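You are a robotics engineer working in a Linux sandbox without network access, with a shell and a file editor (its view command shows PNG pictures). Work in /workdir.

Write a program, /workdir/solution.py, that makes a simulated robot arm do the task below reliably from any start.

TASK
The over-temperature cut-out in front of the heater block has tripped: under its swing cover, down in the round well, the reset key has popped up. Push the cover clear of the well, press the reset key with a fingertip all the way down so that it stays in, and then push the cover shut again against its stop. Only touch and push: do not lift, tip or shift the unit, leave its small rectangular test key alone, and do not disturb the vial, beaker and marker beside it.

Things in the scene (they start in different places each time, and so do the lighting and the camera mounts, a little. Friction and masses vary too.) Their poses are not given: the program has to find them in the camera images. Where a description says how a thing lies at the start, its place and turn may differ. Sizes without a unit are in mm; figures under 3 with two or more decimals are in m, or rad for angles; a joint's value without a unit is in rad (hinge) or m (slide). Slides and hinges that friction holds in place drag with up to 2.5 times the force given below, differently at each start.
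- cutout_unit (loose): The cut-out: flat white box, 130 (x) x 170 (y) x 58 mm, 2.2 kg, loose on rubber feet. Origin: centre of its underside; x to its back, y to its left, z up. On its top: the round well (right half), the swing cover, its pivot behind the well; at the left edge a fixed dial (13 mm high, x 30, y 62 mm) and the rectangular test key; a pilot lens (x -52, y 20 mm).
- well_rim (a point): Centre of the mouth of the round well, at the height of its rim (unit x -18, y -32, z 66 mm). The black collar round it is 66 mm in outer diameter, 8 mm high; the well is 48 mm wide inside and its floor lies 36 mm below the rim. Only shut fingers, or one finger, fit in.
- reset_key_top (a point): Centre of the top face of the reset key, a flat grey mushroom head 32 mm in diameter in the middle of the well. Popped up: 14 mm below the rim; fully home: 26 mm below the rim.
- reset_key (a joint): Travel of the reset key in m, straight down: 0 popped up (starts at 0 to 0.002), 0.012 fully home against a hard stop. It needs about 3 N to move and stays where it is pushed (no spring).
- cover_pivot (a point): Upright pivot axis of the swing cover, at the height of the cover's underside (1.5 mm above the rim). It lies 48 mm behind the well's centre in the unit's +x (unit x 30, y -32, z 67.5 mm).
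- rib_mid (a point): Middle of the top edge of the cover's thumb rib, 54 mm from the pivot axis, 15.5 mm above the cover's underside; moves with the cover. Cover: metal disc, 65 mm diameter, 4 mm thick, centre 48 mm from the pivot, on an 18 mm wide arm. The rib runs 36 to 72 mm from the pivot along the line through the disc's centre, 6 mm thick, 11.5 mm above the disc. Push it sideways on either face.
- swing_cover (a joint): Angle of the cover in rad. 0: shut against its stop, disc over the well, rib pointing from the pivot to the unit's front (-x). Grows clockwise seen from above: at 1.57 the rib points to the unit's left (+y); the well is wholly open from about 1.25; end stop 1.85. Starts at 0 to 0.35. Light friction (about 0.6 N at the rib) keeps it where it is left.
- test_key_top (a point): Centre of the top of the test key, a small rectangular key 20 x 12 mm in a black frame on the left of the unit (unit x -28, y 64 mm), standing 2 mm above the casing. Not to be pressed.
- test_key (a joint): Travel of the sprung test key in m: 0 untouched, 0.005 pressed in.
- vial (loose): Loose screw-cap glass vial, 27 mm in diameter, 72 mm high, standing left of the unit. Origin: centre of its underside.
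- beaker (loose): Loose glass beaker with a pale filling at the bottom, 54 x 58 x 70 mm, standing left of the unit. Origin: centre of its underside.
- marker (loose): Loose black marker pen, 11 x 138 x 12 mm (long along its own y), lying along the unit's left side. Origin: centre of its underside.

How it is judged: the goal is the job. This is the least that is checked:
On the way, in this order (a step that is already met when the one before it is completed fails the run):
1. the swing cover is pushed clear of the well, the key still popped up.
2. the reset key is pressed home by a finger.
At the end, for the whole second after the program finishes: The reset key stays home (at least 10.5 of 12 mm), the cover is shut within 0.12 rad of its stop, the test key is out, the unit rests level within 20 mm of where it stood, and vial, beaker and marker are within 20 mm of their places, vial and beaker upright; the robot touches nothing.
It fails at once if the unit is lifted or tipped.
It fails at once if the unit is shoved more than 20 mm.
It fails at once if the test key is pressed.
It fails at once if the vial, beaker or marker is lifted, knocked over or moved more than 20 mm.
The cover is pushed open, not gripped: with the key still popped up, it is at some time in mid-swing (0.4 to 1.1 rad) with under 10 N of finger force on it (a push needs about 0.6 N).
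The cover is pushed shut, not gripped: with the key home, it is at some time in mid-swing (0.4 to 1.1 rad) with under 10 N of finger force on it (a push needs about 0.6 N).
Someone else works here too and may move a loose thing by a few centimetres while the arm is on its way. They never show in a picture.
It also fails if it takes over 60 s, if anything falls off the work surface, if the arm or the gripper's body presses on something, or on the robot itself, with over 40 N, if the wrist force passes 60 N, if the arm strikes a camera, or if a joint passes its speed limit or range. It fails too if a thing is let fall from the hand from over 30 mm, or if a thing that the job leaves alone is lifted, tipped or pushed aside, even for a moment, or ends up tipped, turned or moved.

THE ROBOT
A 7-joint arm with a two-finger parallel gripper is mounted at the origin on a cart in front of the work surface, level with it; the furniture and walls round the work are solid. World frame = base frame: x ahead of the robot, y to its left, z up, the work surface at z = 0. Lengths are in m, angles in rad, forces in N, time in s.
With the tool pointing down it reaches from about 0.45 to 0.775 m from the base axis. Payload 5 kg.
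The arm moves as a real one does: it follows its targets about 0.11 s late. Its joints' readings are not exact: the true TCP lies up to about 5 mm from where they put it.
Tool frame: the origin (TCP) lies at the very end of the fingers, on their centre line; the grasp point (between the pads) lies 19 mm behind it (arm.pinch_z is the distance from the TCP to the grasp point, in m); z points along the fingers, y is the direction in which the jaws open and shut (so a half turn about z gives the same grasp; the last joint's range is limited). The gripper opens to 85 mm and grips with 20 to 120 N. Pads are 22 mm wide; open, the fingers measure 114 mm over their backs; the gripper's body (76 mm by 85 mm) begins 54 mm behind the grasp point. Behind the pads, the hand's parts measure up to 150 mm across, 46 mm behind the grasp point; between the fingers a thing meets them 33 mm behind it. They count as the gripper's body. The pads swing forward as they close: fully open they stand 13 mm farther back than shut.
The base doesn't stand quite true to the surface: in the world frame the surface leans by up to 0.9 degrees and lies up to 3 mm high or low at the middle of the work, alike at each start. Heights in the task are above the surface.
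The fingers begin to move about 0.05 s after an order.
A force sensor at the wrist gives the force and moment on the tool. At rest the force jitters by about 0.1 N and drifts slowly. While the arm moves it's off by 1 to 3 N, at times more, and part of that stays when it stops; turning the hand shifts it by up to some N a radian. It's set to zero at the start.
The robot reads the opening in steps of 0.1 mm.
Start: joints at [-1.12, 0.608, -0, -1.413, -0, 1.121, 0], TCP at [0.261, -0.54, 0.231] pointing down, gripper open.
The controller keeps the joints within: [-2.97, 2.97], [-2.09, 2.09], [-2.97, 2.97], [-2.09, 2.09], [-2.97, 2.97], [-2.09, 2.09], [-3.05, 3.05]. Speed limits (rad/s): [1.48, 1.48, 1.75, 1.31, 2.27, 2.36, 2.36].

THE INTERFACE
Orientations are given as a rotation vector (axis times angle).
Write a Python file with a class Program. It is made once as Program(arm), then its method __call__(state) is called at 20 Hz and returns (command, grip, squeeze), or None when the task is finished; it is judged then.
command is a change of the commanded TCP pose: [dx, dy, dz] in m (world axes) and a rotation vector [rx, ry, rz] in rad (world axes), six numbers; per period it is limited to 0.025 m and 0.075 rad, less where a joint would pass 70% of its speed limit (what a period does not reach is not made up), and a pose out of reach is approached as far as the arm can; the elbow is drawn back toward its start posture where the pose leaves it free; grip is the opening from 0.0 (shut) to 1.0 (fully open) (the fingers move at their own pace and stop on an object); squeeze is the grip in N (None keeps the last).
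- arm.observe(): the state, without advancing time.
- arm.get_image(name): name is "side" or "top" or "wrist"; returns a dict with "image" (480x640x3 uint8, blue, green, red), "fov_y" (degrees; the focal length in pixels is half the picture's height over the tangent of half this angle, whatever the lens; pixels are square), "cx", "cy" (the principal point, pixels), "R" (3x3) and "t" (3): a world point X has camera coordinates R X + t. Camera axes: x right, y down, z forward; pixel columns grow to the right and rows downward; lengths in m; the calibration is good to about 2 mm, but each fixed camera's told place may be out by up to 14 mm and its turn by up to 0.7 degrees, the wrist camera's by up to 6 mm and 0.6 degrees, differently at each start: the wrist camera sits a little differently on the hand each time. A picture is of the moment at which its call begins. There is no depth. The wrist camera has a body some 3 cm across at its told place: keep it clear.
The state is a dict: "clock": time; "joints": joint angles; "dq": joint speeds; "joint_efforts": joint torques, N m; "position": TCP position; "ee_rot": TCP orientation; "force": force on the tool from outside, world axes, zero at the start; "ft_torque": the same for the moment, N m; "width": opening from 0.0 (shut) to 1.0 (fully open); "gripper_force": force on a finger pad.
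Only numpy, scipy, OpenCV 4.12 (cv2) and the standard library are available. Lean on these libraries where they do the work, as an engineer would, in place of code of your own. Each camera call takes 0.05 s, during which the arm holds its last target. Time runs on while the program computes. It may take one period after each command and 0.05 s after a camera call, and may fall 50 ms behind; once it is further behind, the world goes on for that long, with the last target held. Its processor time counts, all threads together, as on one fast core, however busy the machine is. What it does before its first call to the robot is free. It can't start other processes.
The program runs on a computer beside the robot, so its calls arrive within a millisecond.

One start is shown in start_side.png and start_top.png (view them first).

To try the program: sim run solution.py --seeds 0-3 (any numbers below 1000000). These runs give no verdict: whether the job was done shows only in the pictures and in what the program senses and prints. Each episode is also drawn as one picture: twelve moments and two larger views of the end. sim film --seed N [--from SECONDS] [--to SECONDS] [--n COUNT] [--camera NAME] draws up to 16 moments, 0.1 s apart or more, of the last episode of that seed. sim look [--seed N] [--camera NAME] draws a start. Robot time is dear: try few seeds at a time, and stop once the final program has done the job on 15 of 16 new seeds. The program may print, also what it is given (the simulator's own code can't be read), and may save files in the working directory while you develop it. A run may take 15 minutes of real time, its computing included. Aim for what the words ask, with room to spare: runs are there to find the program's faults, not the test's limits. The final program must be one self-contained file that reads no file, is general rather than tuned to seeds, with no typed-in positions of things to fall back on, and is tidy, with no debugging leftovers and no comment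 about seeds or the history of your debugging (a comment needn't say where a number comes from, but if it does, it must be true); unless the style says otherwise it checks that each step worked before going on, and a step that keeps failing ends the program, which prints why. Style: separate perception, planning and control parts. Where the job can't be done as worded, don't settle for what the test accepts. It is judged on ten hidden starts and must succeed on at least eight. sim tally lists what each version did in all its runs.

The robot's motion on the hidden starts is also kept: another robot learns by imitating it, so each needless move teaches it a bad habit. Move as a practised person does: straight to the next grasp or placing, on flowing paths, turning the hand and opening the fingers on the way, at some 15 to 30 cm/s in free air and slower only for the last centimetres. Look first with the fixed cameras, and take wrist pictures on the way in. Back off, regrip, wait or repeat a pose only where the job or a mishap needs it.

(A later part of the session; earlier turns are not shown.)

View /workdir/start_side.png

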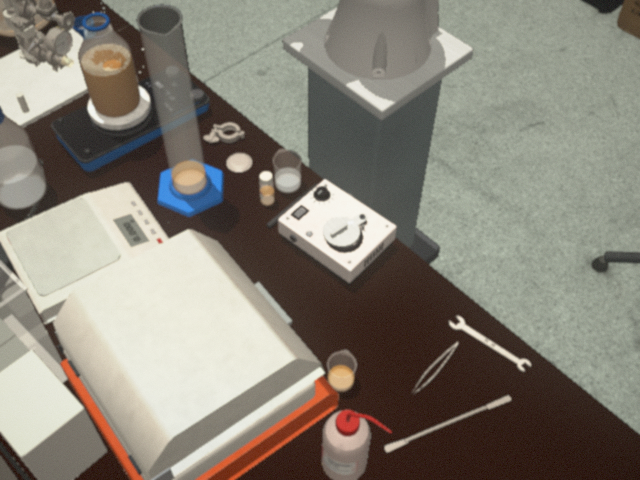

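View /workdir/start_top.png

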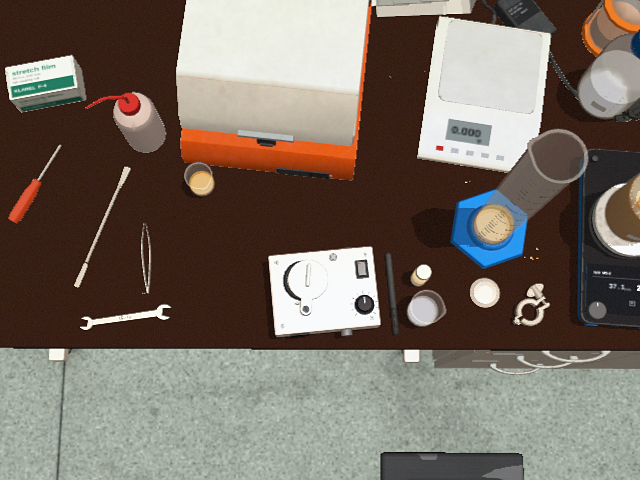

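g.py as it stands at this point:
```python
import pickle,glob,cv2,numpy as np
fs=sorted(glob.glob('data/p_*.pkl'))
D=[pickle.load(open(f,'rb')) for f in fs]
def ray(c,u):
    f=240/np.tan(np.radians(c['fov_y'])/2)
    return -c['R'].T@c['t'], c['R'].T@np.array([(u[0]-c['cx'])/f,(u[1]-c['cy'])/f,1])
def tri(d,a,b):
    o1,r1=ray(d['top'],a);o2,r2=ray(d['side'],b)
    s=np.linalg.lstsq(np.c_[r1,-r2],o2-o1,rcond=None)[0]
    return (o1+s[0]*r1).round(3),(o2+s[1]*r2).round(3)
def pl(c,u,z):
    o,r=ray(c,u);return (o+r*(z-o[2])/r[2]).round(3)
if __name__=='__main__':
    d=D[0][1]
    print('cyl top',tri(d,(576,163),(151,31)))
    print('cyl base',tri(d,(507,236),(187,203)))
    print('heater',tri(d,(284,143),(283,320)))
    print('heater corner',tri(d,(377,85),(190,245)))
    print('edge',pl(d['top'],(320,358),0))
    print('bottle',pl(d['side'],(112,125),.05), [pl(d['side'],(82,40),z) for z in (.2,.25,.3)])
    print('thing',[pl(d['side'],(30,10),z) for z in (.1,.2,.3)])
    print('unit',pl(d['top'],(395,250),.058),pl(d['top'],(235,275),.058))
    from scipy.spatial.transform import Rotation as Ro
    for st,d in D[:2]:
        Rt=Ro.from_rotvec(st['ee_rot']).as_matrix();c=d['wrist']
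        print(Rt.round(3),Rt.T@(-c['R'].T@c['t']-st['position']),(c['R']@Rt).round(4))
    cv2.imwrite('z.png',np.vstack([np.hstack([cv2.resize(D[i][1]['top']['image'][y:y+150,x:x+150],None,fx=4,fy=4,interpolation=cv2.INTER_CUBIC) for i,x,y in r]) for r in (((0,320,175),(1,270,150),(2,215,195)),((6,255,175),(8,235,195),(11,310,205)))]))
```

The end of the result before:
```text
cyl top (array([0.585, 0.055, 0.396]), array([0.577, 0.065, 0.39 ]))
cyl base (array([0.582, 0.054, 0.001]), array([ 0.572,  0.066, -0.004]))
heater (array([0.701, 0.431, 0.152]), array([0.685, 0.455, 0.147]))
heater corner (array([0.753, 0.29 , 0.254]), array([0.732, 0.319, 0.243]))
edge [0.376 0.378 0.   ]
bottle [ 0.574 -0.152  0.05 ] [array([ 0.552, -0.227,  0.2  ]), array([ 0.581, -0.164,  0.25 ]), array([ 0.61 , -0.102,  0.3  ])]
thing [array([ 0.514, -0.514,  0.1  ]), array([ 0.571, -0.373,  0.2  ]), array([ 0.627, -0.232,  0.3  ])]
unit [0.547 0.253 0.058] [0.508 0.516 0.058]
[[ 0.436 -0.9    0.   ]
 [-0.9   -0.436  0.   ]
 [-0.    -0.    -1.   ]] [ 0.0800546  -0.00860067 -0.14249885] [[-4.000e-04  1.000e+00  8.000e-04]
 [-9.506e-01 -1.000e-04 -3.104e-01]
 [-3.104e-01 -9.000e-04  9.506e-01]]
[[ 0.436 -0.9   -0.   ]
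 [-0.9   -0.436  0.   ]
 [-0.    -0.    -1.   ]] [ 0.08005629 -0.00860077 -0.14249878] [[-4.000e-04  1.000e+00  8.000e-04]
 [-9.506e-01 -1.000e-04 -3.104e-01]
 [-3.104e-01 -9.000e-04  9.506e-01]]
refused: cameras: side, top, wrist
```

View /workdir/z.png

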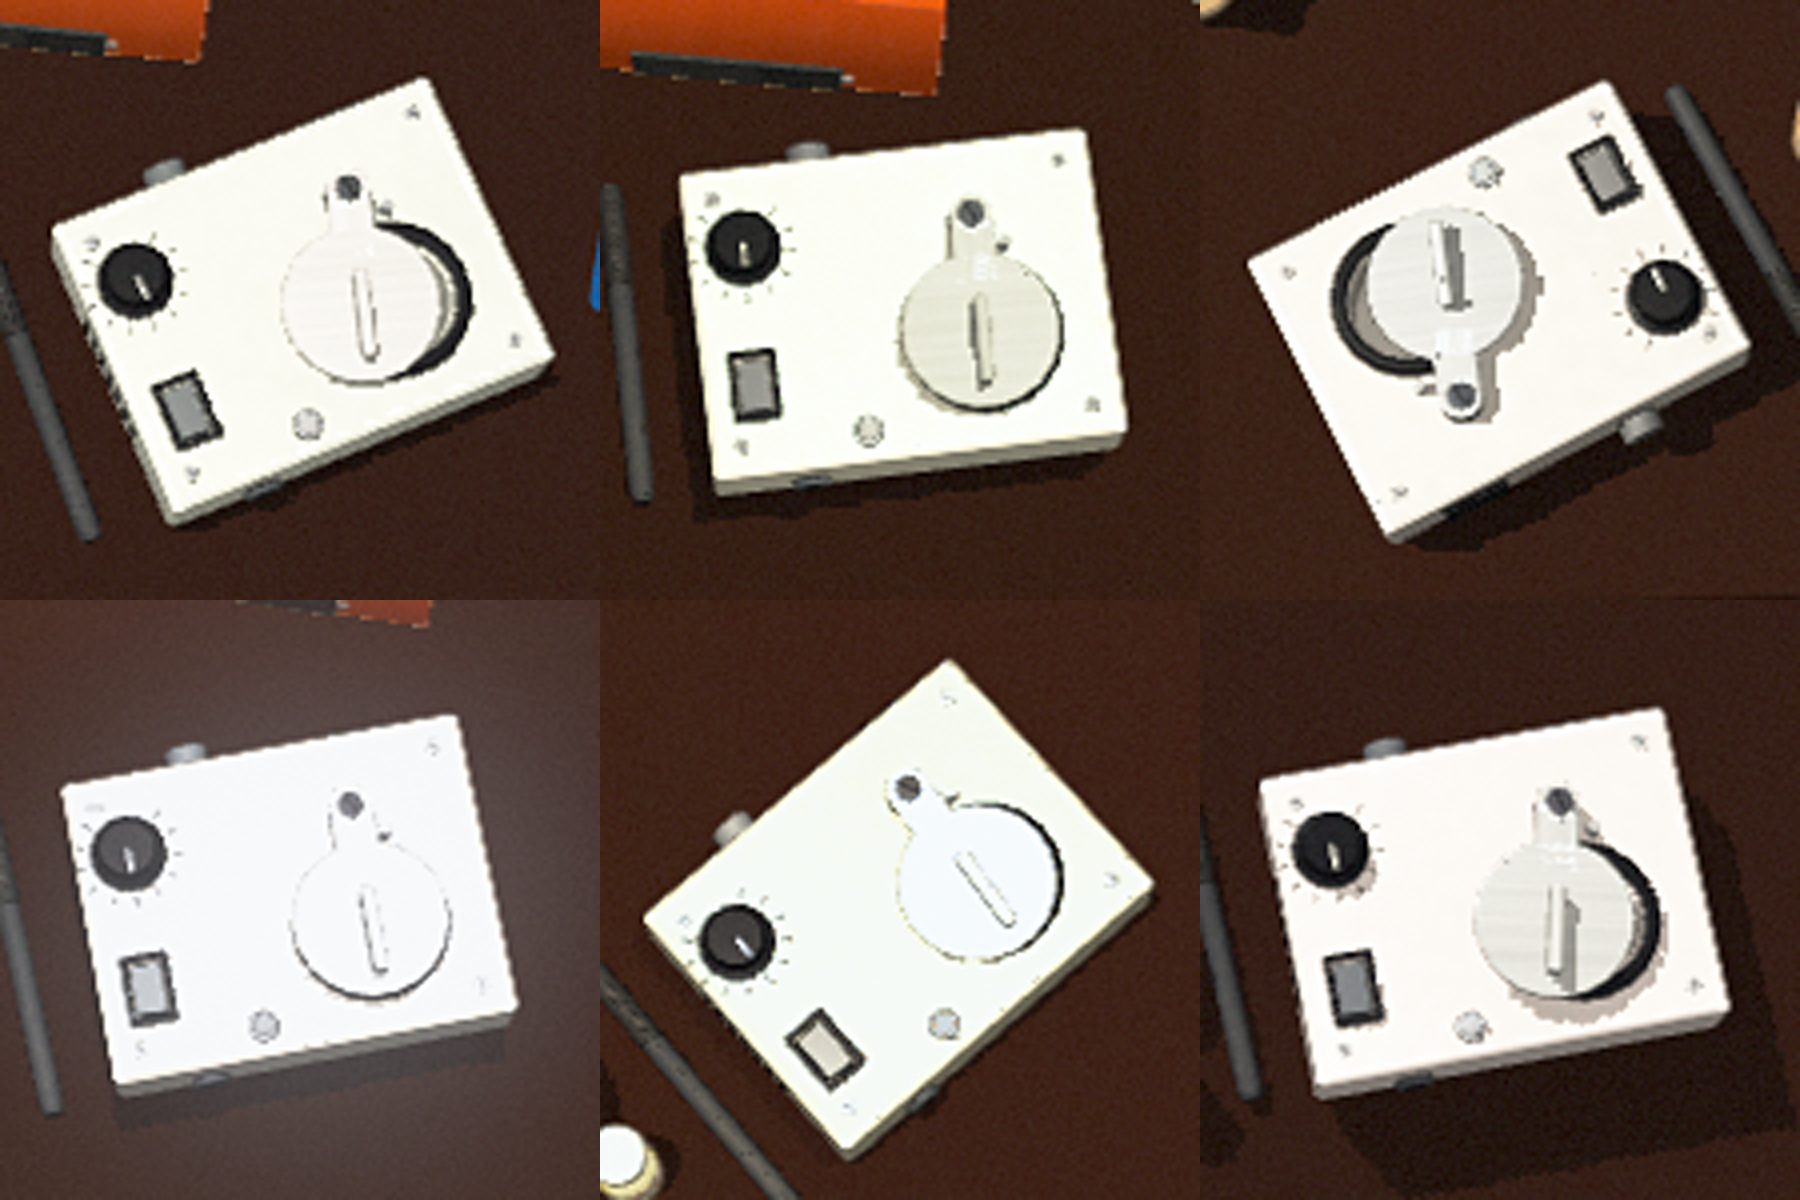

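```bash
cd /workdir; cat > g2.py <<'E'
from g import *
for i,(st,d) in enumerate(D):
    c=d['top'];im=c['image'];hsv=cv2.cvtColor(im,cv2.COLOR_BGR2HSV)
    m=((hsv[...,0]>95)&(hsv[...,0]<115)&(hsv[...,1]>150)&(hsv[...,2]>100)).astype(np.uint8)
    m[:,585:]=0;m[:150]=0
    cs=cv2.findNonZero(m); (u,v),r=cv2.minEnclosingCircle(cs)
    g=cv2.cvtColor(im,cv2.COLOR_BGR2GRAY)
    out=[]
    for k in cv2.findContours((g>170).astype(np.uint8),cv2.RETR_EXTERNAL,cv2.CHAIN_APPROX_NONE)[0]:
        if 6000<cv2.contourArea(k)<10000:
            P=np.array([pl(c,p,.058)[:2] for p in k[::3,0]],np.float32)*1000
            out.append(np.round(np.hstack(cv2.minAreaRect(P))))
    print(i,pl(c,(u,v),.01),out)
d=D[0][1]
for n,u,z in (('orange fr',(371,189),0),('orange fl',(200,172),0),('handle',(284,143),.15),('lid fr',(374,145),.1),('lid top r',(377,103),.24),('lid top l',(197,83),.24)): print(n,pl(d['top'],u,z))
E
python3 g2.py
cat > probe2.py <<'E'
import numpy as np, cv2, pickle, time
from scipy.spatial.transform import Rotation as Ro
from scipy.interpolate import CubicSpline
def down(a): return Ro.from_euler('z',a)*Ro.from_euler('x',np.pi)
class Program:
    def __init__(s, arm):
        s.arm=arm; s.log=[]; s.pics=[]; s.g=s.run()
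    def __call__(s, st):
        s.st=st
        return next(s.g,None)
    def pic(s,n):
        st=s.arm.observe(); s.pics.append((n,st,s.arm.get_image(n)))
    def go(s,P,T,grip,every=0):
        P=np.vstack([s.c,P]);L=np.r_[0,np.cumsum(np.linalg.norm(np.diff(P[:,:3],axis=0),axis=1)+1e-3)]
        sp=CubicSpline(L/L[-1],P,bc_type='natural');t0=s.st['clock'];k=0
        while True:
            k+=1
            if every and k%every==0: s.pic('wrist')
            u=min(1,(s.arm.observe()['clock']+.05-t0)/T)
            d=sp(u*u*(3-2*u))-s.c
            d[:3]*=min(1,.025/(np.linalg.norm(d[:3])+1e-9)); d[3]=np.clip(d[3],-.075,.075)
            s.c=s.c+d; s.log.append((s.arm.observe(),s.c.copy()))
            yield np.r_[d[:3],0,0,d[3]],grip,20
            if u>=1:break
    def run(s):
        R=Ro.from_rotvec(s.st['ee_rot']).as_matrix()
        s.c=np.r_[s.st['position'],np.arctan2(R[1,0],R[0,0])]
        s.pic('wrist');s.pic('top');s.pic('side')
        c=s.pics[1][2];f=240/np.tan(np.radians(c['fov_y'])/2)
        g=cv2.cvtColor(c['image'],cv2.COLOR_BGR2GRAY)
        for k in cv2.findContours((g>170).astype(np.uint8),cv2.RETR_EXTERNAL,cv2.CHAIN_APPROX_NONE)[0]:
            (u,v),wh,_=cv2.minAreaRect(k)
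            if 6000<cv2.contourArea(k)<10000 and 170<v<350: break
        o=-c['R'].T@c['t'];r=c['R'].T@np.array([(u-c['cx'])/f,(v-c['cy'])/f,1]);x,y,_=o+r*(.058-o[2])/r[2]
        print(x,y)
        A=2.7
        yield from s.go([[.34,-.25,.30,0],[.385,.06,.32,1.3],[x-.06,y,.27,2.4],[x,y,.2,A]],6,0,6)
        for z in (.2,.16,.125):
            yield from s.go([[x,y,z,A]],.7,0)
            yield from s.go([[x,y,z,A]],.4,0)
            s.pic('wrist');s.pic('side')
        s.pic('top')
        pickle.dump((s.log,s.pics),open('data/q_%d.pkl'%time.time_ns(),'wb'))
E
sim run probe2.py --seeds 1-2
```

```text
0 [0.577 0.058 0.01 ] [array([551., 253., 130., 171.,  22.])]
1 [0.561 0.08  0.01 ] [array([544., 329., 129., 169.,   6.])]
2 [ 0.565 -0.015  0.01 ] [array([502., 420., 130., 171.,  26.])]
3 [0.574 0.048 0.01 ] [array([512., 332., 130., 171.,  31.])]
4 [0.566 0.06  0.01 ] [array([496., 429., 169., 129.,  82.])]
5 [0.556 0.067 0.01 ] [array([492., 318., 129., 168.,  37.])]
6 [0.516 0.001 0.01 ] [array([526., 344., 136., 170.,  14.])]
7 [0.52  0.005 0.01 ] [array([488., 475., 129., 170.,  14.])]
8 [0.573 0.051 0.01 ] [array([510., 371., 137., 170.,  36.])]
9 [0.587 0.064 0.01 ] [array([517., 320., 136., 169.,   9.])]
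10 [0.509 0.013 0.01 ] [array([538., 255., 128., 168.,  12.])]
11 [0.556 0.061 0.01 ] [array([490., 265., 128., 169.,  12.])]
orange fr [0.669 0.286 0.   ]
orange fl [0.703 0.585 0.   ]
handle [0.702 0.431 0.15 ]
lid fr [0.715 0.286 0.1  ]
lid top r [0.731 0.29  0.24 ]
lid top l [0.765 0.556 0.24 ]
seed 1: ran (11.0 s, 0.1 s of it while the program computed)
  peaks (forces smoothed over 0.04 s; joint_speed as a share of its limit): {'wrist_N': 4.88, 'joint_speed': 0.45}
  printed:
    0.5439454510142463 0.3279332527075119
seed 2: ran (10.9 s)
  peaks (forces smoothed over 0.04 s; joint_speed as a share of its limit): {'wrist_N': 4.97, 'joint_speed': 0.55}
  printed:
    0.5020227987496728 0.4194736412634953
seed 1 drawn, picture: /workdir/pics/film_14_1.png
seed 2 drawn, picture: /workdir/pics/film_14_2.png
2 run
```

View /workdir/pics/film_14_1.png

```bash
cd /workdir; cat > v2.py <<'E'
import pickle,glob,cv2,numpy as np
Q=[pickle.load(open(f,'rb')) for f in sorted(glob.glob('data/q_*.pkl'))]
if __name__=='__main__':
  rows=[]
  for log,pics in Q:
    w=[p for p in pics if p[0]=='wrist']
    print([(round(p[1]['clock'],2),p[1]['position'].round(2).tolist()) for p in w])
    ims=[w[i][2]['image'] for i in (-9,-7,-6,-3,-2,-1)]
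    rows+=[np.hstack(ims[:3]),np.hstack(ims[3:])]
  cv2.imwrite('z.png',np.vstack(rows))
  log=Q[0][0]
  for st,c in log[::4]: print(round(st['clock'],2),c.round(4),((st['position']-c[:3])*1000).round(1),st['force'].round(1),round(st['width'],3),st['joints'].round(2))
E
python3 v2.py
```

View /workdir/z.png

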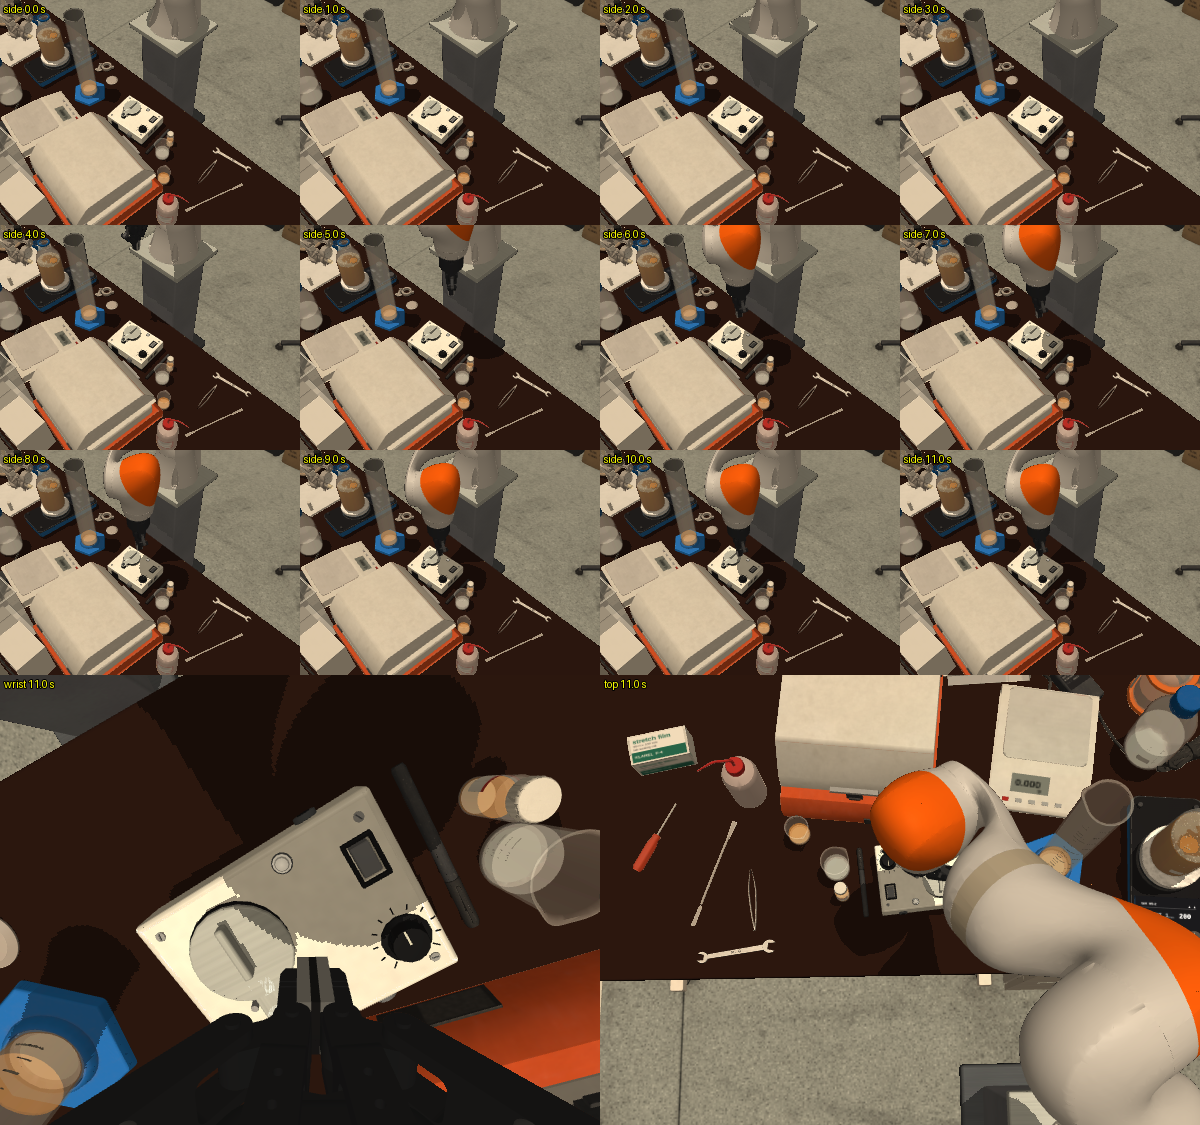

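```text
[(0.0, [0.26, -0.54, 0.23]), (0.4, [0.26, -0.53, 0.23]), (0.75, [0.27, -0.51, 0.24]), (1.1, [0.28, -0.47, 0.25]), (1.45, [0.3, -0.42, 0.26]), (1.8, [0.32, -0.35, 0.28]), (2.15, [0.33, -0.28, 0.29]), (2.5, [0.35, -0.21, 0.31]), (2.85, [0.36, -0.13, 0.31]), (3.2, [0.37, -0.04, 0.32]), (3.55, [0.38, 0.05, 0.32]), (3.9, [0.4, 0.15, 0.32]), (4.25, [0.42, 0.24, 0.32]), (4.6, [0.45, 0.3, 0.3]), (4.95, [0.48, 0.33, 0.27]), (5.3, [0.51, 0.33, 0.24]), (5.65, [0.53, 0.33, 0.21]), (7.15, [0.54, 0.33, 0.2]), (8.3, [0.54, 0.33, 0.16]), (9.45, [0.54, 0.33, 0.13])]
[(0.0, [0.26, -0.54, 0.23]), (0.4, [0.26, -0.53, 0.23]), (0.75, [0.27, -0.51, 0.24]), (1.1, [0.28, -0.46, 0.25]), (1.45, [0.3, -0.41, 0.27]), (1.8, [0.32, -0.34, 0.28]), (2.15, [0.34, -0.27, 0.3]), (2.5, [0.36, -0.18, 0.31]), (2.85, [0.37, -0.1, 0.31]), (3.2, [0.38, -0.0, 0.32]), (3.55, [0.39, 0.11, 0.32]), (3.9, [0.39, 0.22, 0.33]), (4.25, [0.39, 0.32, 0.32]), (4.6, [0.41, 0.38, 0.31]), (4.95, [0.44, 0.42, 0.28]), (5.3, [0.47, 0.42, 0.24]), (5.65, [0.49, 0.42, 0.21]), (7.15, [0.5, 0.42, 0.2]), (8.3, [0.5, 0.42, 0.16]), (9.45, [0.5, 0.42, 0.12])]
0.15 [ 0.2624 -0.5369  0.2322 -1.1086] [-1.  -3.1 -0.9] [0. 0. 0.] 1.0 [-1.12  0.61 -0.   -1.41  0.    1.12 -0.  ]
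0.35 [ 0.2651 -0.5279  0.2347 -1.0753] [-2.3 -7.3 -2.1] [-0.  -0.   0.3] 0.776 [-1.12  0.6   0.   -1.43 -0.    1.12 -0.01]
0.6 [ 0.2709 -0.5089  0.24   -1.0055] [ -4.  -12.9  -3.6] [ 0.2  0.5 -0.2] 0.331 [-1.11  0.57  0.02 -1.46 -0.01  1.11 -0.04]
0.85 [ 0.2791 -0.482   0.2473 -0.9067] [ -5.6 -18.9  -5.1] [-0.8 -2.4 -0.9] 0.0 [-1.1   0.53  0.03 -1.5  -0.02  1.1  -0.08]
1.05 [ 0.287  -0.4556  0.2545 -0.8087] [ -6.1 -20.6  -5.5] [-0.8 -0.1  1.1] 0.0 [-1.08  0.49  0.06 -1.56 -0.03  1.1  -0.13]
1.3 [ 0.2983 -0.417   0.2646 -0.6642] [ -7.3 -25.5  -6.6] [-0.  1.  2.] 0.0 [-1.05  0.43  0.09 -1.62 -0.04  1.09 -0.2 ]
1.55 [ 0.3106 -0.3731  0.2755 -0.4968] [ -8.2 -30.3  -7.3] [-0.6 -1.9 -0.8] 0.0 [-1.02  0.37  0.12 -1.69 -0.05  1.09 -0.27]
1.75 [ 0.3207 -0.3348  0.2842 -0.3472] [ -7.6 -29.7  -6.6] [-0.   1.4 -0.8] 0.0 [-0.99  0.31  0.16 -1.75 -0.05  1.09 -0.35]
2.0 [ 0.3329 -0.2837  0.2944 -0.1413] [ -7.6 -33.3  -6.4] [ 0.9  2.3 -0.6] 0.0 [-0.95  0.24  0.2  -1.81 -0.05  1.1  -0.45]
2.25 [ 0.3438 -0.2301  0.3028  0.0853] [ -7.  -36.6  -5.5] [ 1.3 -1.9 -1.5] 0.0 [-0.89  0.17  0.25 -1.86 -0.05  1.11 -0.55]
2.45 [ 0.3513 -0.1857  0.308   0.2801] [ -5.5 -34.3  -3.9] [0.5 0.2 0.5] 0.0 [-0.84  0.12  0.29 -1.9  -0.04  1.12 -0.66]
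2.7 [ 0.3596 -0.128   0.3127  0.5359] [ -5.  -37.6  -2.8] [0.9 1.2 1.5] 0.0 [-0.76  0.07  0.34 -1.94 -0.03  1.13 -0.77]
2.95 [ 0.3675 -0.0673  0.3158  0.7907] [ -5.1 -41.6  -1.9] [-2.4 -3.1  0.2] 0.0 [-0.67  0.04  0.39 -1.97 -0.02  1.14 -0.89]
3.15 [ 0.3742 -0.0161  0.3176  1.0104] [ -4.8 -39.7  -1.4] [0.4 2.6 1. ] 0.0 [-0.59  0.02  0.44 -1.97 -0.01  1.15 -0.98]
3.4 [0.3837 0.0516 0.3197 1.2695] [ -5.9 -44.9  -1.4] [0.5 2.1 0.1] 0.0 [-0.47  0.03  0.5  -1.96 -0.02  1.15 -1.05]
3.65 [0.3953 0.1224 0.3217 1.5168] [ -7.9 -48.4  -1.3] [-1.6 -1.  -1.8] 0.0 [-0.34  0.08  0.56 -1.91 -0.04  1.16 -1.12]
3.85 [0.4065 0.1771 0.3216 1.7027] [ -8.3 -42.6   0.3] [-0.2  4.  -1.6] 0.0 [-0.22  0.15  0.6  -1.85 -0.09  1.18 -1.15]
4.1 [0.4232 0.2371 0.3172 1.917 ] [-10.6 -38.8   3.6] [-1.8  4.   0.2] 0.0 [-0.08  0.25  0.63 -1.75 -0.16  1.19 -1.19]
4.35 [0.4426 0.2835 0.3065 2.1082] [-13.4 -30.2   7.9] [-2.4 -0.8  1.8] 0.0 [ 0.05  0.36  0.62 -1.64 -0.22  1.21 -1.26]
4.55 [0.4596 0.3091 0.2934 2.243 ] [-13.1 -19.5  10.5] [0.5 3.1 1.5] 0.0 [ 0.13  0.45  0.61 -1.55 -0.27  1.23 -1.35]
4.8 [0.4818 0.327  0.2722 2.3875] [-14.3 -10.4  14.2] [-1.5  2.7  0.7] 0.0 [ 0.19  0.54  0.59 -1.47 -0.3   1.23 -1.48]
5.05 [0.5034 0.3321 0.2485 2.5049] [-14.6  -2.7  16.1] [-4.7  1.5  1.5] 0.0 [ 0.23  0.61  0.55 -1.41 -0.32  1.21 -1.61]
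5.25 [0.5185 0.3318 0.2308 2.5796] [-11.6   0.3  13.6] [-1.9  2.9 -1.8] 0.0 [ 0.25  0.66  0.52 -1.38 -0.34  1.19 -1.72]
5.5 [0.533  0.3298 0.2133 2.6489] [-9.   1.3 10.9] [-1.8  1.  -0.3] 0.0 [ 0.26  0.71  0.49 -1.35 -0.34  1.17 -1.82]
5.75 [0.5417 0.3283 0.2027 2.6896] [-5.4  0.9  6.4] [-2.4  2.6  0.3] 0.0 [ 0.28  0.74  0.46 -1.33 -0.33  1.15 -1.9 ]
5.95 [0.5439 0.3279 0.2    2.7   ] [-1.6  0.2  1.8] [-2.5  1.8 -0.6] 0.0 [ 0.29  0.75  0.43 -1.31 -0.32  1.14 -1.95]
6.15 [0.5439 0.3279 0.2    2.7   ] [-0.1 -0.   0. ] [-2.   1.7 -0. ] 0.0 [ 0.3   0.75  0.4  -1.31 -0.3   1.14 -1.97]
6.35 [0.5439 0.3279 0.2    2.7   ] [-0. -0. -0.] [-2.3  1.6 -0.1] 0.0 [ 0.32  0.75  0.37 -1.31 -0.27  1.13 -1.98]
6.55 [0.5439 0.3279 0.2    2.7   ] [-0.  0. -0.] [-2.2  1.7  0. ] 0.0 [ 0.34  0.74  0.34 -1.31 -0.25  1.13 -2.  ]
6.75 [0.5439 0.3279 0.2    2.7   ] [-0. -0. -0.] [-2.2  1.8  0.1] 0.0 [ 0.35  0.74  0.32 -1.31 -0.23  1.13 -2.01]
6.95 [0.5439 0.3279 0.2    2.7   ] [-0. -0. -0.] [-2.2  1.8  0. ] 0.0 [ 0.37  0.74  0.29 -1.31 -0.22  1.13 -2.02]
7.25 [0.5439 0.3279 0.1953 2.7   ] [-0.   0.   4.7] [-2.3  1.7  0.1] 0.0 [ 0.38  0.73  0.26 -1.31 -0.19  1.12 -2.03]
7.45 [0.5439 0.3279 0.18   2.7   ] [ 0.1  0.  12.1] [-1.9  1.8  1.3] 0.0 [ 0.39  0.74  0.25 -1.32 -0.19  1.11 -2.04]
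7.65 [0.5439 0.3279 0.1647 2.7   ] [ 0.   0.  11.4] [-2.3  0.7  0.2] 0.0 [ 0.4   0.76  0.23 -1.33 -0.18  1.08 -2.04]
7.85 [0.5439 0.3279 0.16   2.7   ] [-0.1 -0.   2.9] [-2.6  2.2 -0.8] 0.0 [ 0.41  0.77  0.21 -1.34 -0.17  1.05 -2.05]
8.05 [0.5439 0.3279 0.16   2.7   ] [-0.  -0.   0.1] [-1.9  1.5  0.2] 0.0 [ 0.42  0.77  0.19 -1.34 -0.16  1.04 -2.06]
8.25 [0.5439 0.3279 0.16   2.7   ] [-0.  0.  0.] [-1.8  1.3  0.3] 0.0 [ 0.43  0.77  0.18 -1.34 -0.14  1.04 -2.06]
8.55 [0.5439 0.3279 0.1462 2.7   ] [0.1 0.1 9.8] [-2.3  2.   0.5] 0.0 [ 0.44  0.78  0.16 -1.34 -0.13  1.03 -2.07]
8.75 [0.5439 0.3279 0.1319 2.7   ] [ 0.   0.  10.8] [-1.6  1.6  0.1] 0.0 [ 0.45  0.79  0.15 -1.35 -0.13  1.01 -2.08]
8.95 [0.5439 0.3279 0.125  2.7   ] [-0.  -0.   4.7] [-2.4  1.7 -1. ] 0.0 [ 0.46  0.81  0.14 -1.36 -0.12  0.99 -2.08]
9.15 [0.5439 0.3279 0.125  2.7   ] [-0.  -0.   0.1] [-1.8  1.3  0.3] 0.0 [ 0.46  0.81  0.13 -1.36 -0.11  0.98 -2.09]
9.35 [0.5439 0.3279 0.125  2.7   ] [-0. -0.  0.] [-1.9  1.4  0.3] 0.0 [ 0.47  0.81  0.12 -1.36 -0.1   0.98 -2.09]
```

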